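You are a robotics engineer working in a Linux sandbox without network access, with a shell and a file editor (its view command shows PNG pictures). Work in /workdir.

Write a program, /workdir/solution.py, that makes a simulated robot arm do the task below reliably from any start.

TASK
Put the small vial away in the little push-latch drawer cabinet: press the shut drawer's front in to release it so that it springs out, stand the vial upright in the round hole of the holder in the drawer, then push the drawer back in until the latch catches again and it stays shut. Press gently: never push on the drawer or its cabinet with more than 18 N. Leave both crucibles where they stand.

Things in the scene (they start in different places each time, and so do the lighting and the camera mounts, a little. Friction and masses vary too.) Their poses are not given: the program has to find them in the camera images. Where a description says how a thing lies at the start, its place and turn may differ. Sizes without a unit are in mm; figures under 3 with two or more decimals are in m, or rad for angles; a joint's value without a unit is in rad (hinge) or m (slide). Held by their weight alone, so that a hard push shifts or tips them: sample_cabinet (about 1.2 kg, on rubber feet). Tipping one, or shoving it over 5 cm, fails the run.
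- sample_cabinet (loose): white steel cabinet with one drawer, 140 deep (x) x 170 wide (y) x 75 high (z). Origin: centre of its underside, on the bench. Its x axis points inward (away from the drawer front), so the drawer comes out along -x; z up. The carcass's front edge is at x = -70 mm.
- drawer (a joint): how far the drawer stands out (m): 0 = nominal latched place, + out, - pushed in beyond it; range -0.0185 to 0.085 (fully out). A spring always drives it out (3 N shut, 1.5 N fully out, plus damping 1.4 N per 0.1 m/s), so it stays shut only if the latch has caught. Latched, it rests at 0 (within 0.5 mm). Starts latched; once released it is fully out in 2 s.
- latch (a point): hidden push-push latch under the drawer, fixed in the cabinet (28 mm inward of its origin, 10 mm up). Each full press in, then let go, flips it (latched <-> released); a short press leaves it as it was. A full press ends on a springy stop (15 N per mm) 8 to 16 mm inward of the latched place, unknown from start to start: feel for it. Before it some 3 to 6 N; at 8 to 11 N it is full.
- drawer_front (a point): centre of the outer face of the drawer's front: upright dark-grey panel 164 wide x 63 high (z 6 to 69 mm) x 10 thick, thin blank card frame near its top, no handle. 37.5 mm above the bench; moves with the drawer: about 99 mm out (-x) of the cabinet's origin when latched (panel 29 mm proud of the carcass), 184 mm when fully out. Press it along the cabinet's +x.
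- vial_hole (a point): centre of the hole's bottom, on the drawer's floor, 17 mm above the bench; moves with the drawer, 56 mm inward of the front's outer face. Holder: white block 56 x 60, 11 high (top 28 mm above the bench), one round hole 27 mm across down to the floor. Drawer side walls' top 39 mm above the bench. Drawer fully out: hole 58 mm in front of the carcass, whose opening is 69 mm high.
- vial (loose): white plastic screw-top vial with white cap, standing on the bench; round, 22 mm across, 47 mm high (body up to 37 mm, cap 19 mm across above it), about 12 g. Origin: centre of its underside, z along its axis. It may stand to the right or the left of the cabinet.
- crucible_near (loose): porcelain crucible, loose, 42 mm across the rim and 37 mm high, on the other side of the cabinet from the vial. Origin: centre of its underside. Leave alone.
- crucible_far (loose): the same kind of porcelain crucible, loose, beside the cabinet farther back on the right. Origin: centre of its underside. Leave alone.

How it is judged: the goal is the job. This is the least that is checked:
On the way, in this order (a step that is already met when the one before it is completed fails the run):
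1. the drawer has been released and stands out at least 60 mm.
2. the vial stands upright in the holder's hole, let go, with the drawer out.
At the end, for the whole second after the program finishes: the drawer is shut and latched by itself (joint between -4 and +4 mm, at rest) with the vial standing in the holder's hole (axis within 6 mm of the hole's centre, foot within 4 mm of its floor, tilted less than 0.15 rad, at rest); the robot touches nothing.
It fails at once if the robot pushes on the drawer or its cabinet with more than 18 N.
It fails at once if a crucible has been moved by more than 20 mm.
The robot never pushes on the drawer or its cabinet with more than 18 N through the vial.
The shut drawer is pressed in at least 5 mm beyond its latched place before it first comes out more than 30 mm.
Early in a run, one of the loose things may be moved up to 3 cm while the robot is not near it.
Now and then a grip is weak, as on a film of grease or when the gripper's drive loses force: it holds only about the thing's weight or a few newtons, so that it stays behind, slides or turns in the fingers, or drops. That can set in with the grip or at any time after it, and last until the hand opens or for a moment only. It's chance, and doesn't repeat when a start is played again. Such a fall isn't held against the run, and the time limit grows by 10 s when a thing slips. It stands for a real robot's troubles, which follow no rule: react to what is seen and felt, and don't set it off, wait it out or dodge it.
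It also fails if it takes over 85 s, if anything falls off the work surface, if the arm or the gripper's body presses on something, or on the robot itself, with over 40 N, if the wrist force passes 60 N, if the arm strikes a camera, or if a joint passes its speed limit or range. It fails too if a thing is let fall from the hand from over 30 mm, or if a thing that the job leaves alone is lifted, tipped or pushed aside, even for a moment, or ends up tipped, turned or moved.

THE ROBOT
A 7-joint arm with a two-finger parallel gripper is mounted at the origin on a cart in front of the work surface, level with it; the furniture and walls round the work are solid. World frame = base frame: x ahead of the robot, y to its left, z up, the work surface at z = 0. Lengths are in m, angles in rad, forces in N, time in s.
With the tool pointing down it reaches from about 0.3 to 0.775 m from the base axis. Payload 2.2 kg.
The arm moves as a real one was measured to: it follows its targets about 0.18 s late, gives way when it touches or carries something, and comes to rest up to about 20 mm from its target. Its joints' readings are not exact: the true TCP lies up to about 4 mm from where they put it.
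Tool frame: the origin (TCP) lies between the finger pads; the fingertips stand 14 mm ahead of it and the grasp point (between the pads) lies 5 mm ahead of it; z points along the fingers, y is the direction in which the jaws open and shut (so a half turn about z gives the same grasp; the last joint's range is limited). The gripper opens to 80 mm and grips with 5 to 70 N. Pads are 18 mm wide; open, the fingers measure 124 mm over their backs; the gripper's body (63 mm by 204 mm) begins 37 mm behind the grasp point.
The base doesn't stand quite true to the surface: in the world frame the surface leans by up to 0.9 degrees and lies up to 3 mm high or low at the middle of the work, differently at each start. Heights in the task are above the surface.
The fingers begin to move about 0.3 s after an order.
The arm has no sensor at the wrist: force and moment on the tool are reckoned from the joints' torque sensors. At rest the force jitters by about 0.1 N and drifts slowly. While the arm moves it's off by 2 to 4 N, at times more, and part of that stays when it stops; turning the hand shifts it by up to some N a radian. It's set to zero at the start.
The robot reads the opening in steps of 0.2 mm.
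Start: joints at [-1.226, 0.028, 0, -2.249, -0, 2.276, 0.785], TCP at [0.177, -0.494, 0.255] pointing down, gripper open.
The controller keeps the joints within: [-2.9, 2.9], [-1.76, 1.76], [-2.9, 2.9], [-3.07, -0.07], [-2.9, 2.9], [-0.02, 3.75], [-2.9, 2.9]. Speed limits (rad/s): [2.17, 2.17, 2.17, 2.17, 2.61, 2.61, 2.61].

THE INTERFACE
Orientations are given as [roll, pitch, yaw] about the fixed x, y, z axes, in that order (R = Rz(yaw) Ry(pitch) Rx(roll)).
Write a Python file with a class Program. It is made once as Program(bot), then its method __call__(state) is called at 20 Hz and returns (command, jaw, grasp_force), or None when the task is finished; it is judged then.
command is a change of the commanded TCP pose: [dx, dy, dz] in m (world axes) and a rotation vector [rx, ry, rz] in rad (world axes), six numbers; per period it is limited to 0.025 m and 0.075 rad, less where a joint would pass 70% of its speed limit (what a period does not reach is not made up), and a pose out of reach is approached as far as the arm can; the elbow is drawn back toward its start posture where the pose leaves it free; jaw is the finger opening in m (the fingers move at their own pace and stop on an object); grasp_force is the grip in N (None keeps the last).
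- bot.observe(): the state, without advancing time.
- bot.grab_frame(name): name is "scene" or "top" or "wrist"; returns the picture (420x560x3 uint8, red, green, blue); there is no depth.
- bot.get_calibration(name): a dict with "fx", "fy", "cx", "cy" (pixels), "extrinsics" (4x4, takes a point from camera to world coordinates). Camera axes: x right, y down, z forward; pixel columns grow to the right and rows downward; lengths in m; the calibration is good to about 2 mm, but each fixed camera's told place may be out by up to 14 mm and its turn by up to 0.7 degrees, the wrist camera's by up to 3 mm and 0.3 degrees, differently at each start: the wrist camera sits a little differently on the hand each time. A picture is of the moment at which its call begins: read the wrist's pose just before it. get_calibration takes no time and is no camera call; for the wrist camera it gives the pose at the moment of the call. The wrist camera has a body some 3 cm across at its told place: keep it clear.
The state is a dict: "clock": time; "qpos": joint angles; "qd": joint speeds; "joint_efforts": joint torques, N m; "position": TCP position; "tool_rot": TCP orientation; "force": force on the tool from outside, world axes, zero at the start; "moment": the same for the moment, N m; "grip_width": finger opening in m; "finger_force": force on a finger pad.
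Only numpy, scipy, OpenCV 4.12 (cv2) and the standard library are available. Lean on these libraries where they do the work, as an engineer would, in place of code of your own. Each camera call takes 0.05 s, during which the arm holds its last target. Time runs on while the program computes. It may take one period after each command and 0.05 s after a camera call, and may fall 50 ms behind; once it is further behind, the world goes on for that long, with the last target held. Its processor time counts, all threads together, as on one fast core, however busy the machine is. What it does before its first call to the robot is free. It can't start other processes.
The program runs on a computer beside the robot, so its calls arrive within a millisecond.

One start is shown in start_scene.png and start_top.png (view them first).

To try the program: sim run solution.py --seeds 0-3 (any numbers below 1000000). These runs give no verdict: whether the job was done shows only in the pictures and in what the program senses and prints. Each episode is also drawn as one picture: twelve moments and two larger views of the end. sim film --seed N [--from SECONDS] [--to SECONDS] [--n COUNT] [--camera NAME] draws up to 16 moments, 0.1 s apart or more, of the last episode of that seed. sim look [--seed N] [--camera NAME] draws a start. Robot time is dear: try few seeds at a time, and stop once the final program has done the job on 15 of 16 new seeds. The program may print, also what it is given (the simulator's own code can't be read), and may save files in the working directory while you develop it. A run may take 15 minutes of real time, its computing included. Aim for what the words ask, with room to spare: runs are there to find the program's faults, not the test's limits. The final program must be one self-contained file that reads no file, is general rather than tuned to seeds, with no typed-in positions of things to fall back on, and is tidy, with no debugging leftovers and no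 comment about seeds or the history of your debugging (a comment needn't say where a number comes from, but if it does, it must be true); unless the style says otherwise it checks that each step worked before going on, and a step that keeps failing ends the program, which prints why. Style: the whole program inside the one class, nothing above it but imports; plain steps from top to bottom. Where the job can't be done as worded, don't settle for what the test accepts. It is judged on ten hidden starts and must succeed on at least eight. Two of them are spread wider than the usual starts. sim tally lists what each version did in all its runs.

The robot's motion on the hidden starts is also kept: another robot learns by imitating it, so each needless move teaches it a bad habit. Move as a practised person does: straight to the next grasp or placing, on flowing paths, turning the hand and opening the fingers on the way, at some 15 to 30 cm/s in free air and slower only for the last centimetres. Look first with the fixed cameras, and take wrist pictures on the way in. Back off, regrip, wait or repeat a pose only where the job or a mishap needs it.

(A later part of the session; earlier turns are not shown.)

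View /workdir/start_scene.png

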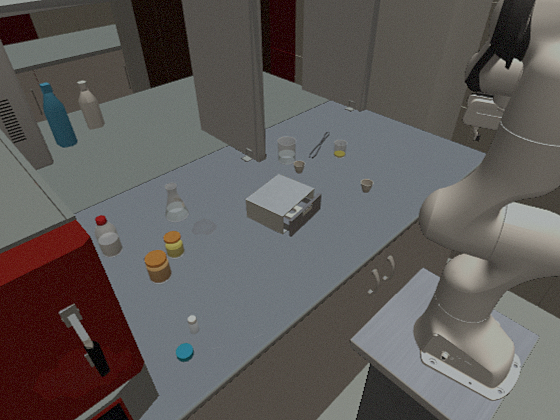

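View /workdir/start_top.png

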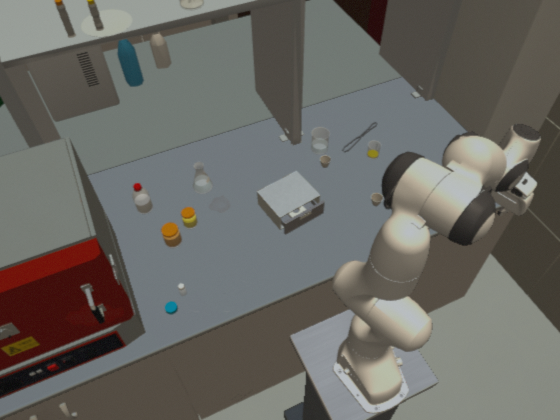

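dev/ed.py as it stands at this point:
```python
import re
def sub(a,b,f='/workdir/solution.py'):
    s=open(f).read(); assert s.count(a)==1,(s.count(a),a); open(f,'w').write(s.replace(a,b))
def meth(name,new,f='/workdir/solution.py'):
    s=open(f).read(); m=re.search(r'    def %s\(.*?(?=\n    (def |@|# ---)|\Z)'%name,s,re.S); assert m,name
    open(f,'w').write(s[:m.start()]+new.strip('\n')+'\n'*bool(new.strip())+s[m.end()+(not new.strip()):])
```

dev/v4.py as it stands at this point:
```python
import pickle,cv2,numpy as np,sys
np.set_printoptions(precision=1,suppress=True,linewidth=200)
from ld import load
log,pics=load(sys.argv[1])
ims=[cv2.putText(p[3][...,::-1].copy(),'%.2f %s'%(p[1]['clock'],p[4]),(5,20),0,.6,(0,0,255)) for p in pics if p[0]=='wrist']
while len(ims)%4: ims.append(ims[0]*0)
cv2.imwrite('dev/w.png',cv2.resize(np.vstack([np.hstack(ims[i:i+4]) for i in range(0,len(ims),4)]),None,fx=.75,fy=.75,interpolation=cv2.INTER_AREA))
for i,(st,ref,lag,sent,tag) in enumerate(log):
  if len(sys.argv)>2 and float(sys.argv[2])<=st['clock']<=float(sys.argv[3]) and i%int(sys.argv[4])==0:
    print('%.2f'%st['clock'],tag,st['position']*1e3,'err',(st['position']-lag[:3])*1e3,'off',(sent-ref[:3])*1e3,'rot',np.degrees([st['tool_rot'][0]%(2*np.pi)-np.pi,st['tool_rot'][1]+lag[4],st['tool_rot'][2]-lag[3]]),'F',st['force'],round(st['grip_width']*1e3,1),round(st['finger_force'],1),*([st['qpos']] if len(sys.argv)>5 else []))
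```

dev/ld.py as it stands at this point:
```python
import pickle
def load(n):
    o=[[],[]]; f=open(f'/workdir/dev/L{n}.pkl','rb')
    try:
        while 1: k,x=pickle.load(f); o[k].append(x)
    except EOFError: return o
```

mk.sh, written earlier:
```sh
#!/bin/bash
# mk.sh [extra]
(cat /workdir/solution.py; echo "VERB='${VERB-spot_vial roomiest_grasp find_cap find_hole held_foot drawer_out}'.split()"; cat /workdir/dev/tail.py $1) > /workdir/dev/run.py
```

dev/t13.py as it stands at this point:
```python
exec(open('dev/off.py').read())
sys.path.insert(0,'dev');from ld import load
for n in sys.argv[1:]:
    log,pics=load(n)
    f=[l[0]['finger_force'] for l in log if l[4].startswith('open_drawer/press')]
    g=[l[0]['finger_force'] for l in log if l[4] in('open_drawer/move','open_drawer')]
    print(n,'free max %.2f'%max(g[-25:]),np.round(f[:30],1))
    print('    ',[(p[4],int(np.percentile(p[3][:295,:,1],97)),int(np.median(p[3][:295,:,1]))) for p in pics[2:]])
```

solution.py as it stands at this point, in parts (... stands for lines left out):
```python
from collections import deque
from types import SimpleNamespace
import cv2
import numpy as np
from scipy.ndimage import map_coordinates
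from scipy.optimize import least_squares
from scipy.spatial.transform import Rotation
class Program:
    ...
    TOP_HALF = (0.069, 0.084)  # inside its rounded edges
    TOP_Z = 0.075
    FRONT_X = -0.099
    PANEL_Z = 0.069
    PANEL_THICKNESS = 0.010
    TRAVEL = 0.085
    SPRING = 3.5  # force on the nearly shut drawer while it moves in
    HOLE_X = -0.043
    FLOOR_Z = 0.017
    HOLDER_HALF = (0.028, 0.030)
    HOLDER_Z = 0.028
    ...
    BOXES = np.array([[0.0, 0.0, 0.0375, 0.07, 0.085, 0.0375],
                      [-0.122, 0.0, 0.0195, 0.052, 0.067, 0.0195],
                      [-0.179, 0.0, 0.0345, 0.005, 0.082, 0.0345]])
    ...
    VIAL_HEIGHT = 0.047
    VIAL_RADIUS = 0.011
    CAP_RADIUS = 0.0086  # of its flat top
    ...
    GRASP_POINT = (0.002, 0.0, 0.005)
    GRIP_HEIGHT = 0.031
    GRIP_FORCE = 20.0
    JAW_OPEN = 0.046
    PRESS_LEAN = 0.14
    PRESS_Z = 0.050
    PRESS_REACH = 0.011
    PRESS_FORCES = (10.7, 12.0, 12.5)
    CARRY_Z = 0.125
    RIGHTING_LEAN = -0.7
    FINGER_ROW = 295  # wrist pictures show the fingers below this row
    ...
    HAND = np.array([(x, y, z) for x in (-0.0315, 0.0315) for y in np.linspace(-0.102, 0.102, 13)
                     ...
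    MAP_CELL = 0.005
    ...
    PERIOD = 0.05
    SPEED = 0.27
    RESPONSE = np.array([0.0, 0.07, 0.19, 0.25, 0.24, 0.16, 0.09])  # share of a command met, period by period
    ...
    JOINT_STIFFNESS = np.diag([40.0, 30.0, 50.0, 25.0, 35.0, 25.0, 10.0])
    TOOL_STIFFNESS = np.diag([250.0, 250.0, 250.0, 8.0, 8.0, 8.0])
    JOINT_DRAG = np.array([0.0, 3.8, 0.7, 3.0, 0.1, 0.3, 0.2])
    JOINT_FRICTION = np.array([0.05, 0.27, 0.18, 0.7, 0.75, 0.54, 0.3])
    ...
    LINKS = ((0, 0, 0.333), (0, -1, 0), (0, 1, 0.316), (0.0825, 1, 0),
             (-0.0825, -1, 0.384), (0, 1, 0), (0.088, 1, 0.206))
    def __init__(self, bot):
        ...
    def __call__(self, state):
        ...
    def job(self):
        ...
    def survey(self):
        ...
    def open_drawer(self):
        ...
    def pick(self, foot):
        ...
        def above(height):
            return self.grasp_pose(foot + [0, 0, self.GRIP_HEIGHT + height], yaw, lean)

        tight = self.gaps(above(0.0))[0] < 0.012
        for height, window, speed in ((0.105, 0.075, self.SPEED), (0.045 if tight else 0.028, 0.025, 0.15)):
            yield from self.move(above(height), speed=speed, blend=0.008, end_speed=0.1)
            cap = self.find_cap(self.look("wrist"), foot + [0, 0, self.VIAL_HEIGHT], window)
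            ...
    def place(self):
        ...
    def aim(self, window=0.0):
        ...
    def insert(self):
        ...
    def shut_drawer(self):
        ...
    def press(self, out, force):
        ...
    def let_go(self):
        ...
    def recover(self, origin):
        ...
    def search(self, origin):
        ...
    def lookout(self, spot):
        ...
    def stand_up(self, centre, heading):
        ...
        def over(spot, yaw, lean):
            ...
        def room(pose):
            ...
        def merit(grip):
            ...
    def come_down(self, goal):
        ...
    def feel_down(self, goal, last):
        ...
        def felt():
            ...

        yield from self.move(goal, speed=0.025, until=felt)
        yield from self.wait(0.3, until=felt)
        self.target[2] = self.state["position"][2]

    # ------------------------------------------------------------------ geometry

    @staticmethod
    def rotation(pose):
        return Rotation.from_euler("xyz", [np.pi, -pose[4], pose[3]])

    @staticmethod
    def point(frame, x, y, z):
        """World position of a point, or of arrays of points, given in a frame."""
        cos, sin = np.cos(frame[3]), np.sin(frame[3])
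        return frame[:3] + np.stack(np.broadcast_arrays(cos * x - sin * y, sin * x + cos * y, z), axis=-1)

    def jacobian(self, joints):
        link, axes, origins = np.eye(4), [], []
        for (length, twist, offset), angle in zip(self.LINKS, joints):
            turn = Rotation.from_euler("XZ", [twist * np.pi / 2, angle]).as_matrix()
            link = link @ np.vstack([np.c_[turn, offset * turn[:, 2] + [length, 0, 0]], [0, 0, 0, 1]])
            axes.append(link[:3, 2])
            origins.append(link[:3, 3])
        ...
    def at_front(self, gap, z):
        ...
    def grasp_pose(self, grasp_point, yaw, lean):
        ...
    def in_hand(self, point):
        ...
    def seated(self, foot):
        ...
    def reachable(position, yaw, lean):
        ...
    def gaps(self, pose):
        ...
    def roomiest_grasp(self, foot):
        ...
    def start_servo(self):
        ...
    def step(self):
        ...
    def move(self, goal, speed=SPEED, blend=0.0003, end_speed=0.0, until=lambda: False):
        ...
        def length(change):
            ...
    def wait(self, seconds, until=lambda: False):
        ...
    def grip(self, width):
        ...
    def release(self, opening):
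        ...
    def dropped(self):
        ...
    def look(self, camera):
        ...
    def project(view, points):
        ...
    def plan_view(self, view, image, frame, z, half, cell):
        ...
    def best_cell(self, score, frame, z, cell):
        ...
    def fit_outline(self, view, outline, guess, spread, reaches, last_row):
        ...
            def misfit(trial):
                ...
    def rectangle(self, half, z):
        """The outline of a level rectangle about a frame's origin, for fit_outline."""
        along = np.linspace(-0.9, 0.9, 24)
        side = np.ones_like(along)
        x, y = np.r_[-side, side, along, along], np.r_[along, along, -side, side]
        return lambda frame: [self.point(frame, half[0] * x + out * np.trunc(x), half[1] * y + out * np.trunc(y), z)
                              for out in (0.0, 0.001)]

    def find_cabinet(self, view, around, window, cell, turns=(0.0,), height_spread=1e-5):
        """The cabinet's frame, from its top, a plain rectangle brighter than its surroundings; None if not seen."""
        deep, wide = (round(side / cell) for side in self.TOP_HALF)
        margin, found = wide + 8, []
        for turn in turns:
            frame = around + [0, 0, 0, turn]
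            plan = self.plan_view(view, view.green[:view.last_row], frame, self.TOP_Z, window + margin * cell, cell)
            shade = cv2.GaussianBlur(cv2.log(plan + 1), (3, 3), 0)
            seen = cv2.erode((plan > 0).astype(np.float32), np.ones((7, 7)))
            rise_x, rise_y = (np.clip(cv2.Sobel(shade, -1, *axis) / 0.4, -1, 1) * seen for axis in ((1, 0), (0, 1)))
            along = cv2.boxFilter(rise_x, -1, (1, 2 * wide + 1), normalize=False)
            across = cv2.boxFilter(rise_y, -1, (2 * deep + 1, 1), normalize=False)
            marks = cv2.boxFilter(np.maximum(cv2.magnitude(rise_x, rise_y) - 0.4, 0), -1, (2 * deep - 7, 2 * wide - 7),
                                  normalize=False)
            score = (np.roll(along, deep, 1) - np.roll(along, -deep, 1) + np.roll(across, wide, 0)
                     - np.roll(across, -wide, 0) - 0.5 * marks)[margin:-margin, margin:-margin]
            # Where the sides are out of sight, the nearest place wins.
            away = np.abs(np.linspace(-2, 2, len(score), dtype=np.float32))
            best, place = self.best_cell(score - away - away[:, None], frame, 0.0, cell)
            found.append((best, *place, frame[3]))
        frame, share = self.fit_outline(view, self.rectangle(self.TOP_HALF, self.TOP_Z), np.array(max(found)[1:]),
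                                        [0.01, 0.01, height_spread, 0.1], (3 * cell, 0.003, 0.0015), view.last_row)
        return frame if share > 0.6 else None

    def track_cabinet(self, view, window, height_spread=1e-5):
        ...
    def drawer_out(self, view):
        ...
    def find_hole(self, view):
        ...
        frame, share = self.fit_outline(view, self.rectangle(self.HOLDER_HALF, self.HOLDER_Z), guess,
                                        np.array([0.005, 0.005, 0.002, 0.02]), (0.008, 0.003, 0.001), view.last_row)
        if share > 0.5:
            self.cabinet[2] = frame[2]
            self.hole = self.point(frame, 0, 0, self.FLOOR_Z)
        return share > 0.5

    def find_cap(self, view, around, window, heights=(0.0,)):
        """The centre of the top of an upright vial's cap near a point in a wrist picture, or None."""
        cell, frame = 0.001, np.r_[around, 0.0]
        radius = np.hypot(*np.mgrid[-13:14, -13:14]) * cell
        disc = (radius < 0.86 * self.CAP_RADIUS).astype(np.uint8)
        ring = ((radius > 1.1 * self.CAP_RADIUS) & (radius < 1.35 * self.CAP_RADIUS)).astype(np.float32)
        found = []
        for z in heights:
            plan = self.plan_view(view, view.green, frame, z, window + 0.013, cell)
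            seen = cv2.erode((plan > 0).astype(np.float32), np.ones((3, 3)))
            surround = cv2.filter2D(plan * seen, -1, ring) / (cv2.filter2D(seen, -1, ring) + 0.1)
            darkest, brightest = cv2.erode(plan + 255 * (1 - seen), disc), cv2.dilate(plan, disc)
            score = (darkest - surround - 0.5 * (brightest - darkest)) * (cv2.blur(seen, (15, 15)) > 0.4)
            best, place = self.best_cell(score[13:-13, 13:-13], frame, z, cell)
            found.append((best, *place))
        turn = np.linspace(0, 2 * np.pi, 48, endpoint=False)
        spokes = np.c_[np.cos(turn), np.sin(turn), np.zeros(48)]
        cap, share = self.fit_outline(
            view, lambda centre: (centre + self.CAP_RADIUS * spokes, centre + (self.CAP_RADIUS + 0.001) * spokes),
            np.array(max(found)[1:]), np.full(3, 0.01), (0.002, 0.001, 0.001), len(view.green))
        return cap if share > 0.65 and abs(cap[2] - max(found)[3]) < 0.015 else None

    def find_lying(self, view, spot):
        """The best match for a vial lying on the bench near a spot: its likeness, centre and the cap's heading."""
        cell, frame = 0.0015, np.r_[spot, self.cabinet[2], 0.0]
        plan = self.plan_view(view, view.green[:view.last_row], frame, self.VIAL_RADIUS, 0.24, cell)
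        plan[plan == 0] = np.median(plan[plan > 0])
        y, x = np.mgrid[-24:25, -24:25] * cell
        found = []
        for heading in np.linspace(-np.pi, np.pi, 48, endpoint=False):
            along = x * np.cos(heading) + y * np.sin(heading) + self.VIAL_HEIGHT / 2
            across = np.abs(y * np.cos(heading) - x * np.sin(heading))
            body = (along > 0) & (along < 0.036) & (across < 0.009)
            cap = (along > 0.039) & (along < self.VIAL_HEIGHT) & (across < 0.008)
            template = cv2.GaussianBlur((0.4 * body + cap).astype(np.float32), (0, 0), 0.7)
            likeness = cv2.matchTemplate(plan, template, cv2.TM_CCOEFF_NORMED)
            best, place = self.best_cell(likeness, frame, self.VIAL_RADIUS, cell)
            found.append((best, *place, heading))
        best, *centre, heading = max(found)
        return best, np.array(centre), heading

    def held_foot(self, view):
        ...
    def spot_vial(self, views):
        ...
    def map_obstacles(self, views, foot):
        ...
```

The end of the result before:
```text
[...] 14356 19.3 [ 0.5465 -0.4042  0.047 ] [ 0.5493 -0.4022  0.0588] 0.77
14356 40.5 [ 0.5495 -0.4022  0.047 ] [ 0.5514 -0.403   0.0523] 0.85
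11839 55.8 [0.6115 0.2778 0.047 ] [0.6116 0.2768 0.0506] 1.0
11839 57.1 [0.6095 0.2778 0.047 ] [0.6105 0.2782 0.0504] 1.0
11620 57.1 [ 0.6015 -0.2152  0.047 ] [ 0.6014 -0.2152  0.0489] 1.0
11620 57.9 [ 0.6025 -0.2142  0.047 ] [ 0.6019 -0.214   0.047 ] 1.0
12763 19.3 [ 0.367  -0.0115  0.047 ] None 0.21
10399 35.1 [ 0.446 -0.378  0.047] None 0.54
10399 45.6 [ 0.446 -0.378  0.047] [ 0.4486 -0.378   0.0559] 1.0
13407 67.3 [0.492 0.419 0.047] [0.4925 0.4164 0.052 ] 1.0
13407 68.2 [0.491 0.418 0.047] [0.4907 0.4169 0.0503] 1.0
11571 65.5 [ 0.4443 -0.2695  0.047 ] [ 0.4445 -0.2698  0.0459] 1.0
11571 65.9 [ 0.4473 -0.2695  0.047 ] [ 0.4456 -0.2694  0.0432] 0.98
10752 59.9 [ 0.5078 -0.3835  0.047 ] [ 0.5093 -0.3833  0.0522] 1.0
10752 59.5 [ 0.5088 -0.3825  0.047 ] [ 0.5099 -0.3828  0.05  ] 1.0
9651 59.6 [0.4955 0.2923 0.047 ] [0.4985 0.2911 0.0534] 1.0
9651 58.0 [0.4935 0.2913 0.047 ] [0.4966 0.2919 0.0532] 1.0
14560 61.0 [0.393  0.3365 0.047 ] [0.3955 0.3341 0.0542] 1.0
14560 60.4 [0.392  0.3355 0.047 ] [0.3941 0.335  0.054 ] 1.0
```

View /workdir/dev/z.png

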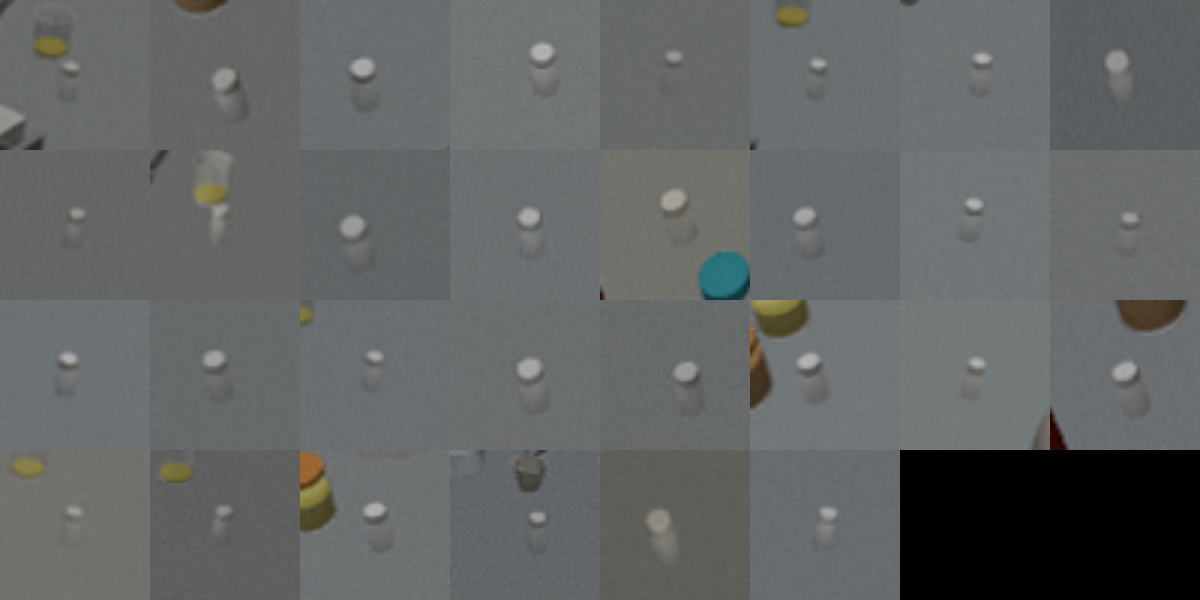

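```bash
cd /workdir; cat > dev/e13.py <<'E'
from ed import *
sub('''heights=(0.0,)):
        """The centre of the top of an upright vial's cap near a point in a wrist picture, or None."""''','''heights=(0.0,), blurred=False):
        """The centre of the top of an upright vial's cap near a point in a wrist picture, or None.

        A picture that may be `blurred` need not tell the range: the cap is then taken at its expected height.
        """''')
sub('''        turn = np.linspace(0, 2 * np.pi, 48, endpoint=False)
''','''        rough = np.array(max(found)[1:])
        turn = np.linspace(0, 2 * np.pi, 48, endpoint=False)
''')
sub('''            np.array(max(found)[1:]), np.full(3, 0.01), (0.002, 0.001, 0.001), len(view.green))
        return cap if share > 0.65 and abs(cap[2] - max(found)[3]) < 0.015 else None
''','''            rough, np.full(3, 0.01), (0.002, 0.001, 0.001), len(view.green))
        if share > 0.65 and abs(cap[2] - rough[2]) < 0.015:
            return cap
        return rough if blurred and share > 0.4 else None
''')
sub("foot + [0, 0, self.VIAL_HEIGHT], window)","foot + [0, 0, self.VIAL_HEIGHT], window, blurred=height > 0.1)")
E
cd dev; python3 e13.py; cd ..; cat > dev/swap.py <<'E'
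_sv=Program.spot_vial
def _s(s,v):
    f=_sv(s,v); return [f[1],f[0]]
Program.spot_vial=_s
E
VERB="spot_vial find_cap find_lying aim" dev/mk.sh dev/swap.py; sim run dev/run.py --seeds 111; python3 dev/v4.py 12763 0 0 1
```

View /workdir/dev/w.png

```text
seed 111: ran (34.53 s, 0.38 s of it while the program computed)
  peaks (forces smoothed over 0.04 s; joint_speed as a share of its limit): {'wrist_N': 12.06, 'joint_speed': 0.44}
  printed:
    log 12763
    0.00 spot_vial [array([0.4513, 0.3912, 0.    ]), array([ 0.4225, -0.3375,  0.    ])]
    8.22 find_cap None
    The vial is not where it was expected.
    9.62 find_cap None
    9.62 find_cap None
    9.62 find_cap None
    9.62 find_lying (0.5762194991111755, array([ 0.448 , -0.1534,  0.0147]), np.float64(-3.0106929596902186))
    11.22 find_cap None
    11.22 find_cap None
    11.22 find_cap None
    11.22 find_lying (0.4942629635334015, array([ 0.436 , -0.1159,  0.0147]), np.float64(0.13089969389957457))
    12.18 find_cap None
    12.18 find_cap None
    12.18 find_cap None
    12.18 find_lying (0.4957236647605896, array([ 0.4334, -0.1176,  0.0147]), np.float64(0.13089969389957457))
    13.60 find_cap None
    13.60 find_cap None
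    13.60 find_cap None
    13.60 find_lying (0.4807443618774414, array([ 0.4445, -0.1113,  0.0147]), np.float64(-3.0106929596902186))
    15.02 find_cap None
    15.02 find_cap None
    15.02 find_cap None
    15.02 find_lying (0.5251780152320862, array([ 0.4375, -0.336 ,  0.0147]), np.float64(-2.356194490192345))
    18.77 find_cap None
    18.77 find_cap [0.4637 0.3953 0.0498]
    20.32 find_cap [0.4618 0.3971 0.0476]
    20.93 find_cap [0.4603 0.3977 0.0469]
    22.12 find_cap [0.46   0.3968 0.0463]
    24.73 find_cap [ 0.4372 -0.1008  0.1343]
    24.73 aim [ 0.439  -0.1409  0.06    0.0836  0.    ]
    25.02 find_cap [ 0.4395 -0.137   0.1331]
    25.02 aim [ 0.4394 -0.141   0.0593  0.0823  0.    ]
    25.43 find_cap [ 0.4403 -0.1382  0.0971]
    25.43 aim [ 0.4395 -0.1403  0.0591  0.0823  0.    ]
    26.93 find_cap [ 0.4406 -0.1393  0.0669]
    Done: the vial is in the holder and the drawer is latched.
seed 111 drawn, picture: /workdir/pics/film_74_111.png
1 run
0.00 open_drawer/move [ 177.  -492.7  253.1] err [0. 0. 0.] off [-1.8  4.2 -0.5] rot [0.  0.2 0. ] F [0. 0. 0.] 80.6 0.0
```

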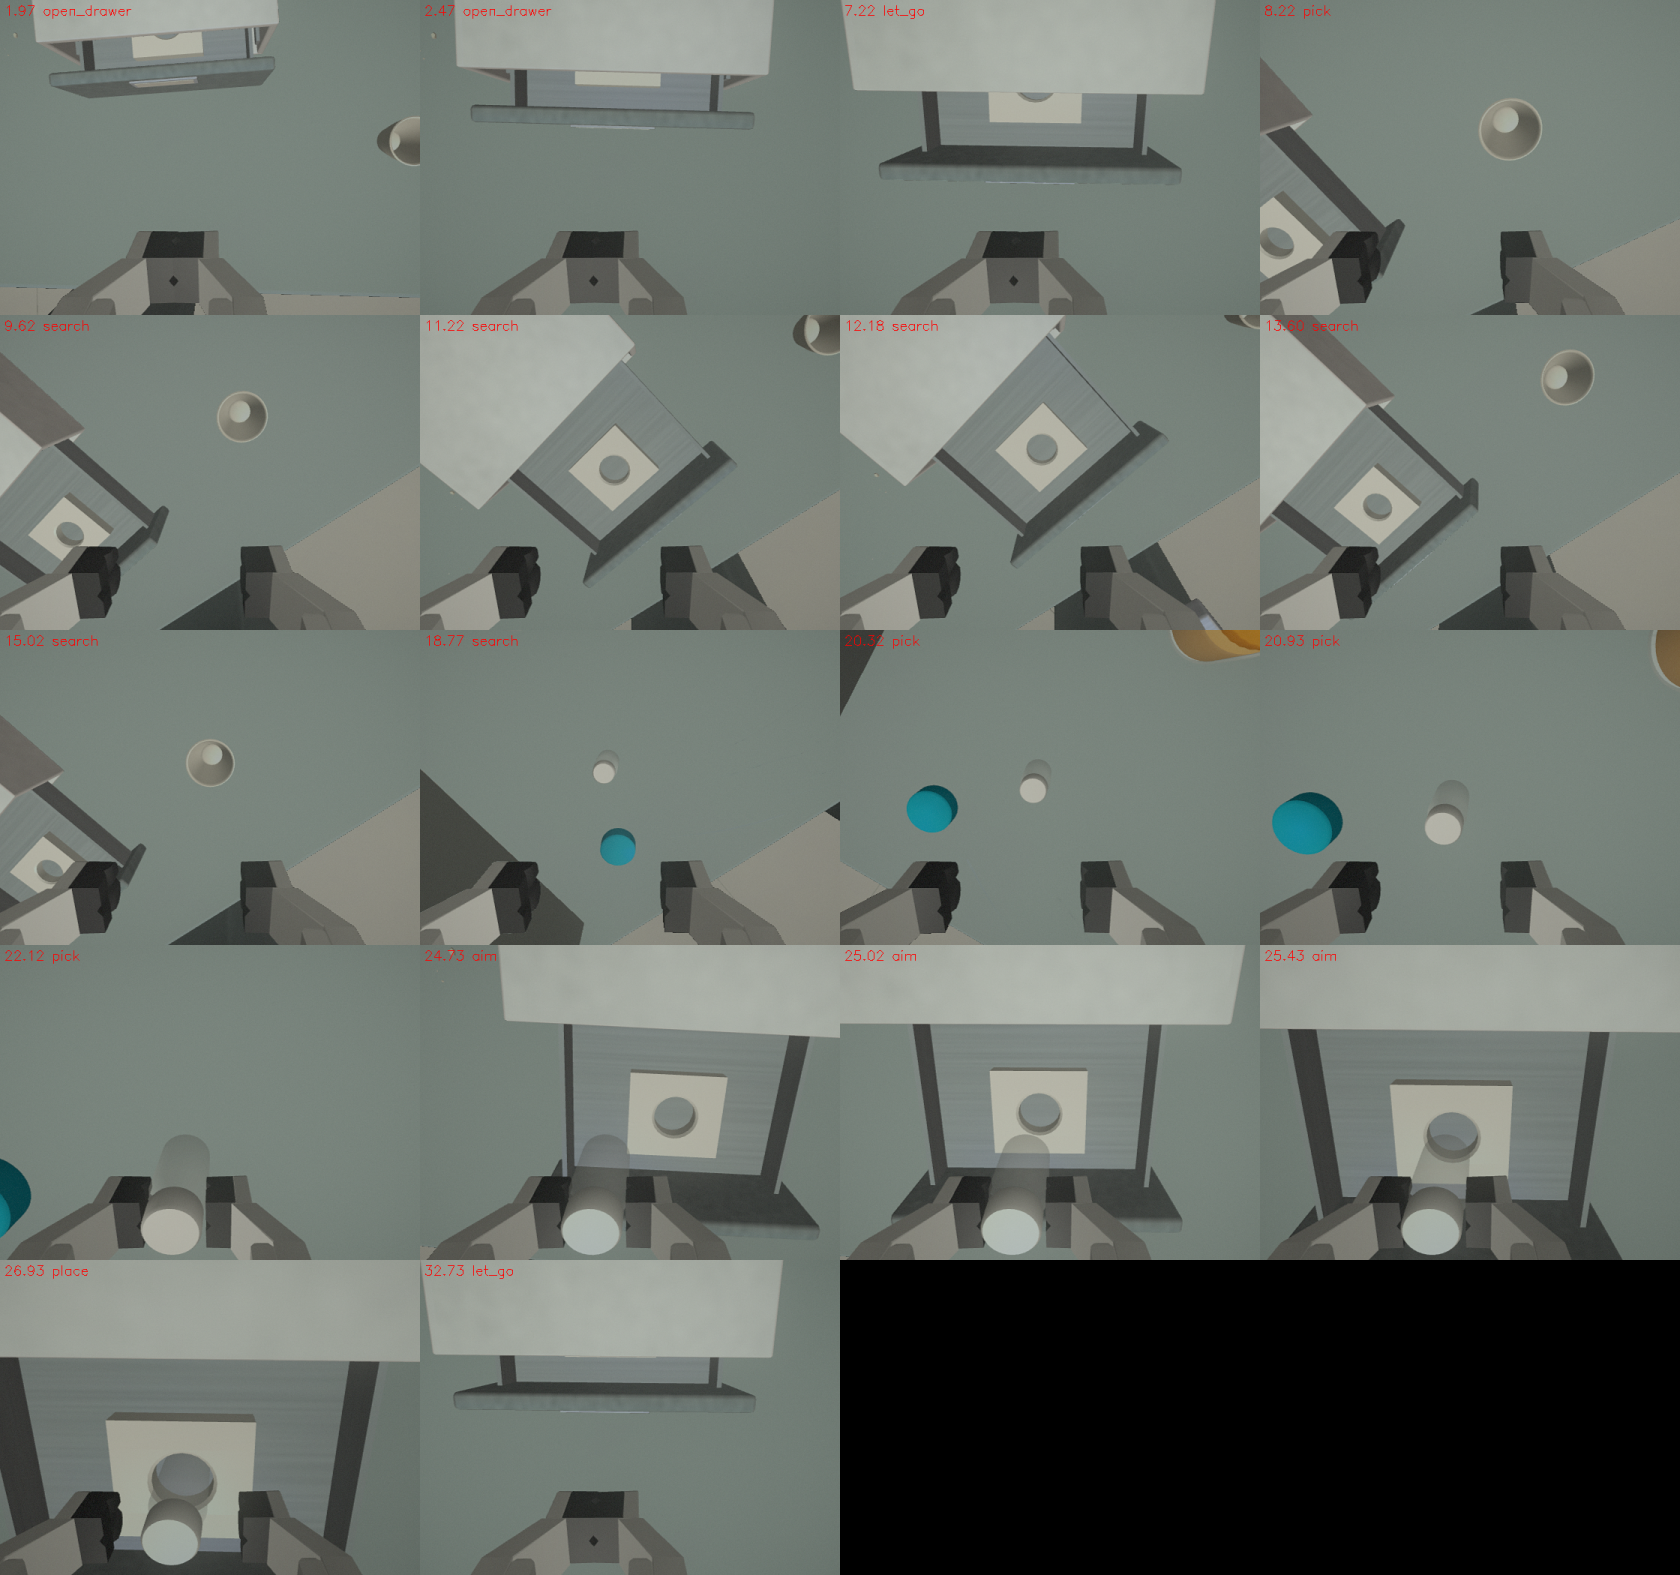

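```bash
cd /workdir; cat > dev/t17.py <<'E'
exec(open('dev/off.py').read())
sys.path.insert(0,'dev');from ld import load
bc=P.best_cell;rec=[]
def g(*a):
    r=bc(*a);rec.append(r);return r
P.best_cell=g
f2=P.fit_outline
def h(*a):
    r=f2(*a);P.last=r;return r
P.fit_outline=h
log,pics=load('12763')
for p in pics[5:11]:
  for a,win in(([.4225,-.3375,.047],.075),([.43,-.335,.047],.02)):
    c=P.find_cap(view(p),np.array(a),win,blurred=True);print(round(p[1]['clock'],2),win,round(rec[-1][0],1),rec[-1][1],P.last,c)
E
python3 dev/t17.py; grep -n "def find_cap" -A27 solution.py
```

```text
8.22 0.075 14.0 [ 0.3595 -0.2885  0.047 ] (array([ 0.3598, -0.288 ,  0.0481]), np.float64(0.16666666666666666)) None
8.22 0.02 15.7 [ 0.434 -0.345  0.047] (array([ 0.4305, -0.3452,  0.0323]), np.float64(1.0)) [ 0.4305 -0.3452  0.0323]
9.62 0.075 24.6 [ 0.4295 -0.3475  0.047 ] (array([ 0.4282, -0.3475,  0.0377]), np.float64(1.0)) [ 0.4282 -0.3475  0.0377]
9.62 0.02 23.3 [ 0.429 -0.347  0.047] (array([ 0.4283, -0.3475,  0.0378]), np.float64(1.0)) [ 0.4283 -0.3475  0.0378]
11.22 0.075 11.1 [ 0.4495 -0.3215  0.047 ] (array([ 0.4495, -0.3215,  0.047 ]), 0.0) None
11.22 0.02 9.7 [ 0.449 -0.32   0.047] (array([ 0.449, -0.32 ,  0.047]), 0.0) None
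12.18 0.075 3.7 [ 0.4185 -0.3105  0.047 ] (array([ 0.4176, -0.3102,  0.0476]), np.float64(0.125)) None
12.18 0.02 0.0 [ 0.41  -0.355  0.047] (array([ 0.41 , -0.355,  0.047]), 0.0) None
13.6 0.075 26.1 [ 0.4295 -0.3385  0.047 ] (array([ 0.4289, -0.3399,  0.0406]), np.float64(1.0)) [ 0.4289 -0.3399  0.0406]
13.6 0.02 26.4 [ 0.43  -0.339  0.047] (array([ 0.4289, -0.3399,  0.0404]), np.float64(1.0)) [ 0.4289 -0.3399  0.0404]
15.02 0.075 20.8 [ 0.4305 -0.3535  0.047 ] (array([ 0.4287, -0.3517,  0.0371]), np.float64(1.0)) [ 0.4287 -0.3517  0.0371]
15.02 0.02 27.2 [ 0.43  -0.353  0.047] (array([ 0.4287, -0.3517,  0.037 ]), np.float64(1.0)) [ 0.4287 -0.3517  0.037 ]
665:    def find_cap(self, view, around, window, heights=(0.0,), blurred=False):
666-        """The centre of the top of an upright vial's cap near a point in a wrist picture, or None.
667-
668-        A picture that may be `blurred` need not tell the range: the cap is then taken at its expected height.
669-        """
670-        cell, frame = 0.001, np.r_[around, 0.0]
671-        radius = np.hypot(*np.mgrid[-13:14, -13:14]) * cell
672-        disc = (radius < 0.86 * self.CAP_RADIUS).astype(np.uint8)
673-        ring = ((radius > 1.1 * self.CAP_RADIUS) & (radius < 1.35 * self.CAP_RADIUS)).astype(np.float32)
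674-        found = []
675-        for z in heights:
676-            plan = self.plan_view(view, view.green, frame, z, window + 0.013, cell)
677-            seen = cv2.erode((plan > 0).astype(np.float32), np.ones((3, 3)))
678-            surround = cv2.filter2D(plan * seen, -1, ring) / (cv2.filter2D(seen, -1, ring) + 0.1)
679-            darkest, brightest = cv2.erode(plan + 255 * (1 - seen), disc), cv2.dilate(plan, disc)
680-            score = (darkest - surround - 0.5 * (brightest - darkest)) * (cv2.blur(seen, (15, 15)) > 0.4)
681-            best, place = self.best_cell(score[13:-13, 13:-13], frame, z, cell)
682-            found.append((best, *place))
683-        rough = np.array(max(found)[1:])
684-        turn = np.linspace(0, 2 * np.pi, 48, endpoint=False)
685-        spokes = np.c_[np.cos(turn), np.sin(turn), np.zeros(48)]
686-        cap, share = self.fit_outline(
687-            view, lambda centre: (centre + self.CAP_RADIUS * spokes, centre + (self.CAP_RADIUS + 0.001) * spokes),
688-            rough, np.full(3, 0.01), (0.002, 0.001, 0.001), len(view.green))
689-        if share > 0.65 and abs(cap[2] - rough[2]) < 0.015:
690-            return cap
691-        return rough if blurred and share > 0.4 else None
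692-
```

```bash
cd /workdir; cat > dev/e14.py <<'E'
from ed import *
s=open('/workdir/solution.py').read()
a=s.index("        turn = np.linspace(0, 2 * np.pi, 48, endpoint=False)\n"); b=s.index("        if share > 0.65 and abs(cap[2] - rough[2])")
sub(s[a:b],'''        if self.in_crucible(view, rough):
            return None
        cap, share = self.fit_outline(view, self.circle(self.CAP_RADIUS), rough, np.full(3, 0.01),
                                      (0.002, 0.001, 0.001), len(view.green))
''')
sub('''    def find_lying(self''','''    def in_crucible(self, view, spot):
        """Whether a white disc seen toward a spot has a rim round it, and so is a crucible's bottom, not a cap."""
        sight = spot - view.eye
        rim = view.eye + sight * (self.cabinet[2] - view.eye[2]) / sight[2] + [0, 0, self.CRUCIBLE_HEIGHT]
        _, share = self.fit_outline(view, self.circle(self.CRUCIBLE_RADIUS), rim, np.full(3, 0.004),
                                    (0.004, 0.001), len(view.green))
        return share > 0.6

    def find_lying(self''')
sub('''    def find_cabinet(self''','''    @staticmethod
    def circle(radius):
        """The outline of a level circle about a point, for fit_outline."""
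        turn = np.linspace(0, 2 * np.pi, 48, endpoint=False)
        spokes = np.c_[np.cos(turn), np.sin(turn), np.zeros(48)]
        return lambda centre: [centre + (radius + out) * spokes for out in (0.0, 0.001)]

    def find_cabinet(self''')
sub("    # Vial.\n","    # Vial and crucibles.\n")
sub("    # Hand.\n","    CRUCIBLE_HEIGHT = 0.037\n    CRUCIBLE_RADIUS = 0.021\n    # Hand.\n")
E
cd dev; python3 e14.py; cd ..; cat > dev/t18.py <<'E'
exec(open('dev/off.py').read())
sys.path.insert(0,'dev');from ld import load
ic=P.in_crucible
def k(*a):
    r=ic(*a);P.rim=round(float(P.share),2);return r
P.in_crucible=k
def sv(pics): bot.set(pics[0][1],{p[0]:(p[2],p[3]) for p in pics[:2]});return P.survey()
log,pics=load('12763');sv(pics)
for p in pics[5:11]:
    c=P.find_cap(view(p),np.array([.43,-.335,.047]),.02,blurred=True);print('crucible',round(p[1]['clock'],2),P.rim,c)
for n in '13114 12457 12996 14356 11839 11620 12763 10399 13407 11571 10752 9651 14560 13157'.split():
    log,pics=load(n);v=sv(pics);o=[]
    for p in pics[2:]:
        w=view(p);pos=p[1]['position']
        if p[4] in('open_drawer','let_go'): P.track_cabinet(w,.08);continue
        if p[4]=='search': c=P.find_cap(w,np.r_[pos[:2],.047],.16)
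        elif p[4]=='pick' and pos[2]>.06: c=P.find_cap(w,np.r_[pos[:2],.047],.09,blurred=True)
        elif p[4]=='place' and p[1]['grip_width']>.025: c=P.find_cap(w,P.hole+[0,0,.047],.008)
        else: c=P.find_cap(w,pos+[0,0,.008],.012,(0,-.008))
        o.append((p[4][:3],P.rim,int(c is not None)))
    print(n,o)
E
python3 dev/t18.py
```

```text
crucible 8.22 1.0 None
crucible 9.62 1.0 None
crucible 11.22 0.0 None
crucible 12.18 0.0 None
crucible 13.6 1.0 None
crucible 15.02 1.0 None
13114 [('pic', 0.0, 1), ('pic', 0.0, 1), ('pic', 0.0, 1), ('sea', 0.0, 1), ('pic', 0.0, 1), ('pic', 0.0, 1), ('pic', 0.0, 1), ('aim', 0.0, 1), ('aim', 0.0, 1), ('aim', 0.0, 1), ('pla', 0.0, 1)]
12457 [('pic', 0.0, 1), ('pic', 0.0, 1), ('pic', 0.0, 1), ('aim', 0.0, 1), ('aim', 0.0, 1), ('aim', 0.0, 1), ('pla', 0.0, 1)]
12996 [('pic', 0.0, 1), ('pic', 0.0, 1), ('pic', 0.0, 1), ('sea', 0.0, 1), ('pic', 0.0, 1), ('pic', 0.0, 1), ('pic', 0.0, 1), ('aim', 0.0, 1), ('aim', 0.0, 1), ('aim', 0.0, 1), ('pla', 0.0, 1)]
14356 [('pic', 0.0, 1), ('pic', 0.0, 1), ('pic', 0.0, 1), ('aim', 0.0, 1), ('aim', 0.0, 1), ('aim', 0.0, 1), ('pla', 0.0, 1)]
11839 [('pic', 0.0, 1), ('pic', 0.0, 1), ('pic', 0.0, 1), ('aim', 0.0, 1), ('aim', 0.0, 1), ('aim', 0.0, 1), ('pla', 0.0, 1)]
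11620 [('pic', 0.0, 1), ('pic', 0.0, 1), ('pic', 0.0, 1), ('aim', 0.0, 1), ('aim', 0.0, 1), ('aim', 0.0, 1), ('pla', 0.0, 1)]
12763 [('pic', 1.0, 0), ('sea', 0.17, 0), ('sea', 0.0, 0), ('sea', 0.0, 0), ('sea', 1.0, 0), ('sea', 0.0, 0), ('sea', 0.0, 1), ('pic', 0.0, 1), ('pic', 0.0, 1), ('pic', 0.0, 1), ('aim', 0.0, 1), ('aim', 0.0, 1), ('aim', 0.0, 1), ('pla', 0.0, 1)]
10399 [('pic', 0.15, 1), ('sea', 0.0, 1), ('pic', 0.0, 1), ('pic', 0.0, 1), ('pic', 0.0, 1), ('aim', 0.0, 1), ('aim', 0.0, 1), ('aim', 0.0, 1), ('aim', 0.0, 1), ('aim', 0.0, 1), ('aim', 0.0, 1), ('pla', 0.0, 1)]
13407 [('pic', 0.0, 1), ('pic', 0.0, 1), ('pic', 0.0, 1), ('pla', 0.0, 1), ('pla', 0.0, 1), ('pla', 0.0, 1)]
11571 [('pic', 0.0, 1), ('pic', 0.0, 1), ('pic', 0.0, 1), ('sea', 0.0, 1), ('pic', 0.0, 1), ('pic', 0.0, 1), ('pic', 0.0, 1), ('aim', 0.29, 1), ('aim', 0.19, 1), ('aim', 0.0, 1), ('pla', 0.0, 1)]
10752 [('pic', 0.0, 1), ('pic', 0.0, 1), ('pic', 0.0, 1), ('sea', 0.0, 0), ('sea', 0.35, 0), ('sea', 0.0, 1), ('pic', 0.0, 1), ('pic', 0.0, 1), ('pic', 0.0, 1), ('aim', 0.0, 1), ('aim', 0.0, 1), ('aim', 0.0, 1), ('pla', 0.0, 1)]
9651 [('pic', 0.0, 1), ('pic', 0.0, 1), ('pic', 0.0, 1), ('sea', 0.0, 0), ('sea', 0.0, 0), ('sea', 0.0, 0), ('sea', 0.0, 0), ('sea', 0.0, 1), ('pic', 0.0, 1), ('pic', 0.0, 1), ('pic', 0.0, 1), ('pla', 0.0, 1), ('pla', 0.0, 1), ('pla', 0.0, 1)]
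14560 [('pic', 0.0, 1), ('pic', 0.0, 1), ('pic', 0.0, 1), ('pla', 0.0, 1), ('pla', 0.0, 1), ('pla', 0.0, 1)]
13157 [('pic', 0.0, 1), ('pic', 0.0, 1), ('pic', 0.0, 1), ('sea', 0.0, 0), ('sea', 0.0, 0), ('sea', 0.0, 1), ('pic', 0.0, 1), ('pic', 0.0, 1), ('pic', 0.0, 1), ('pla', 0.0, 1), ('pla', 0.0, 1), ('pla', 0.0, 1)]
```

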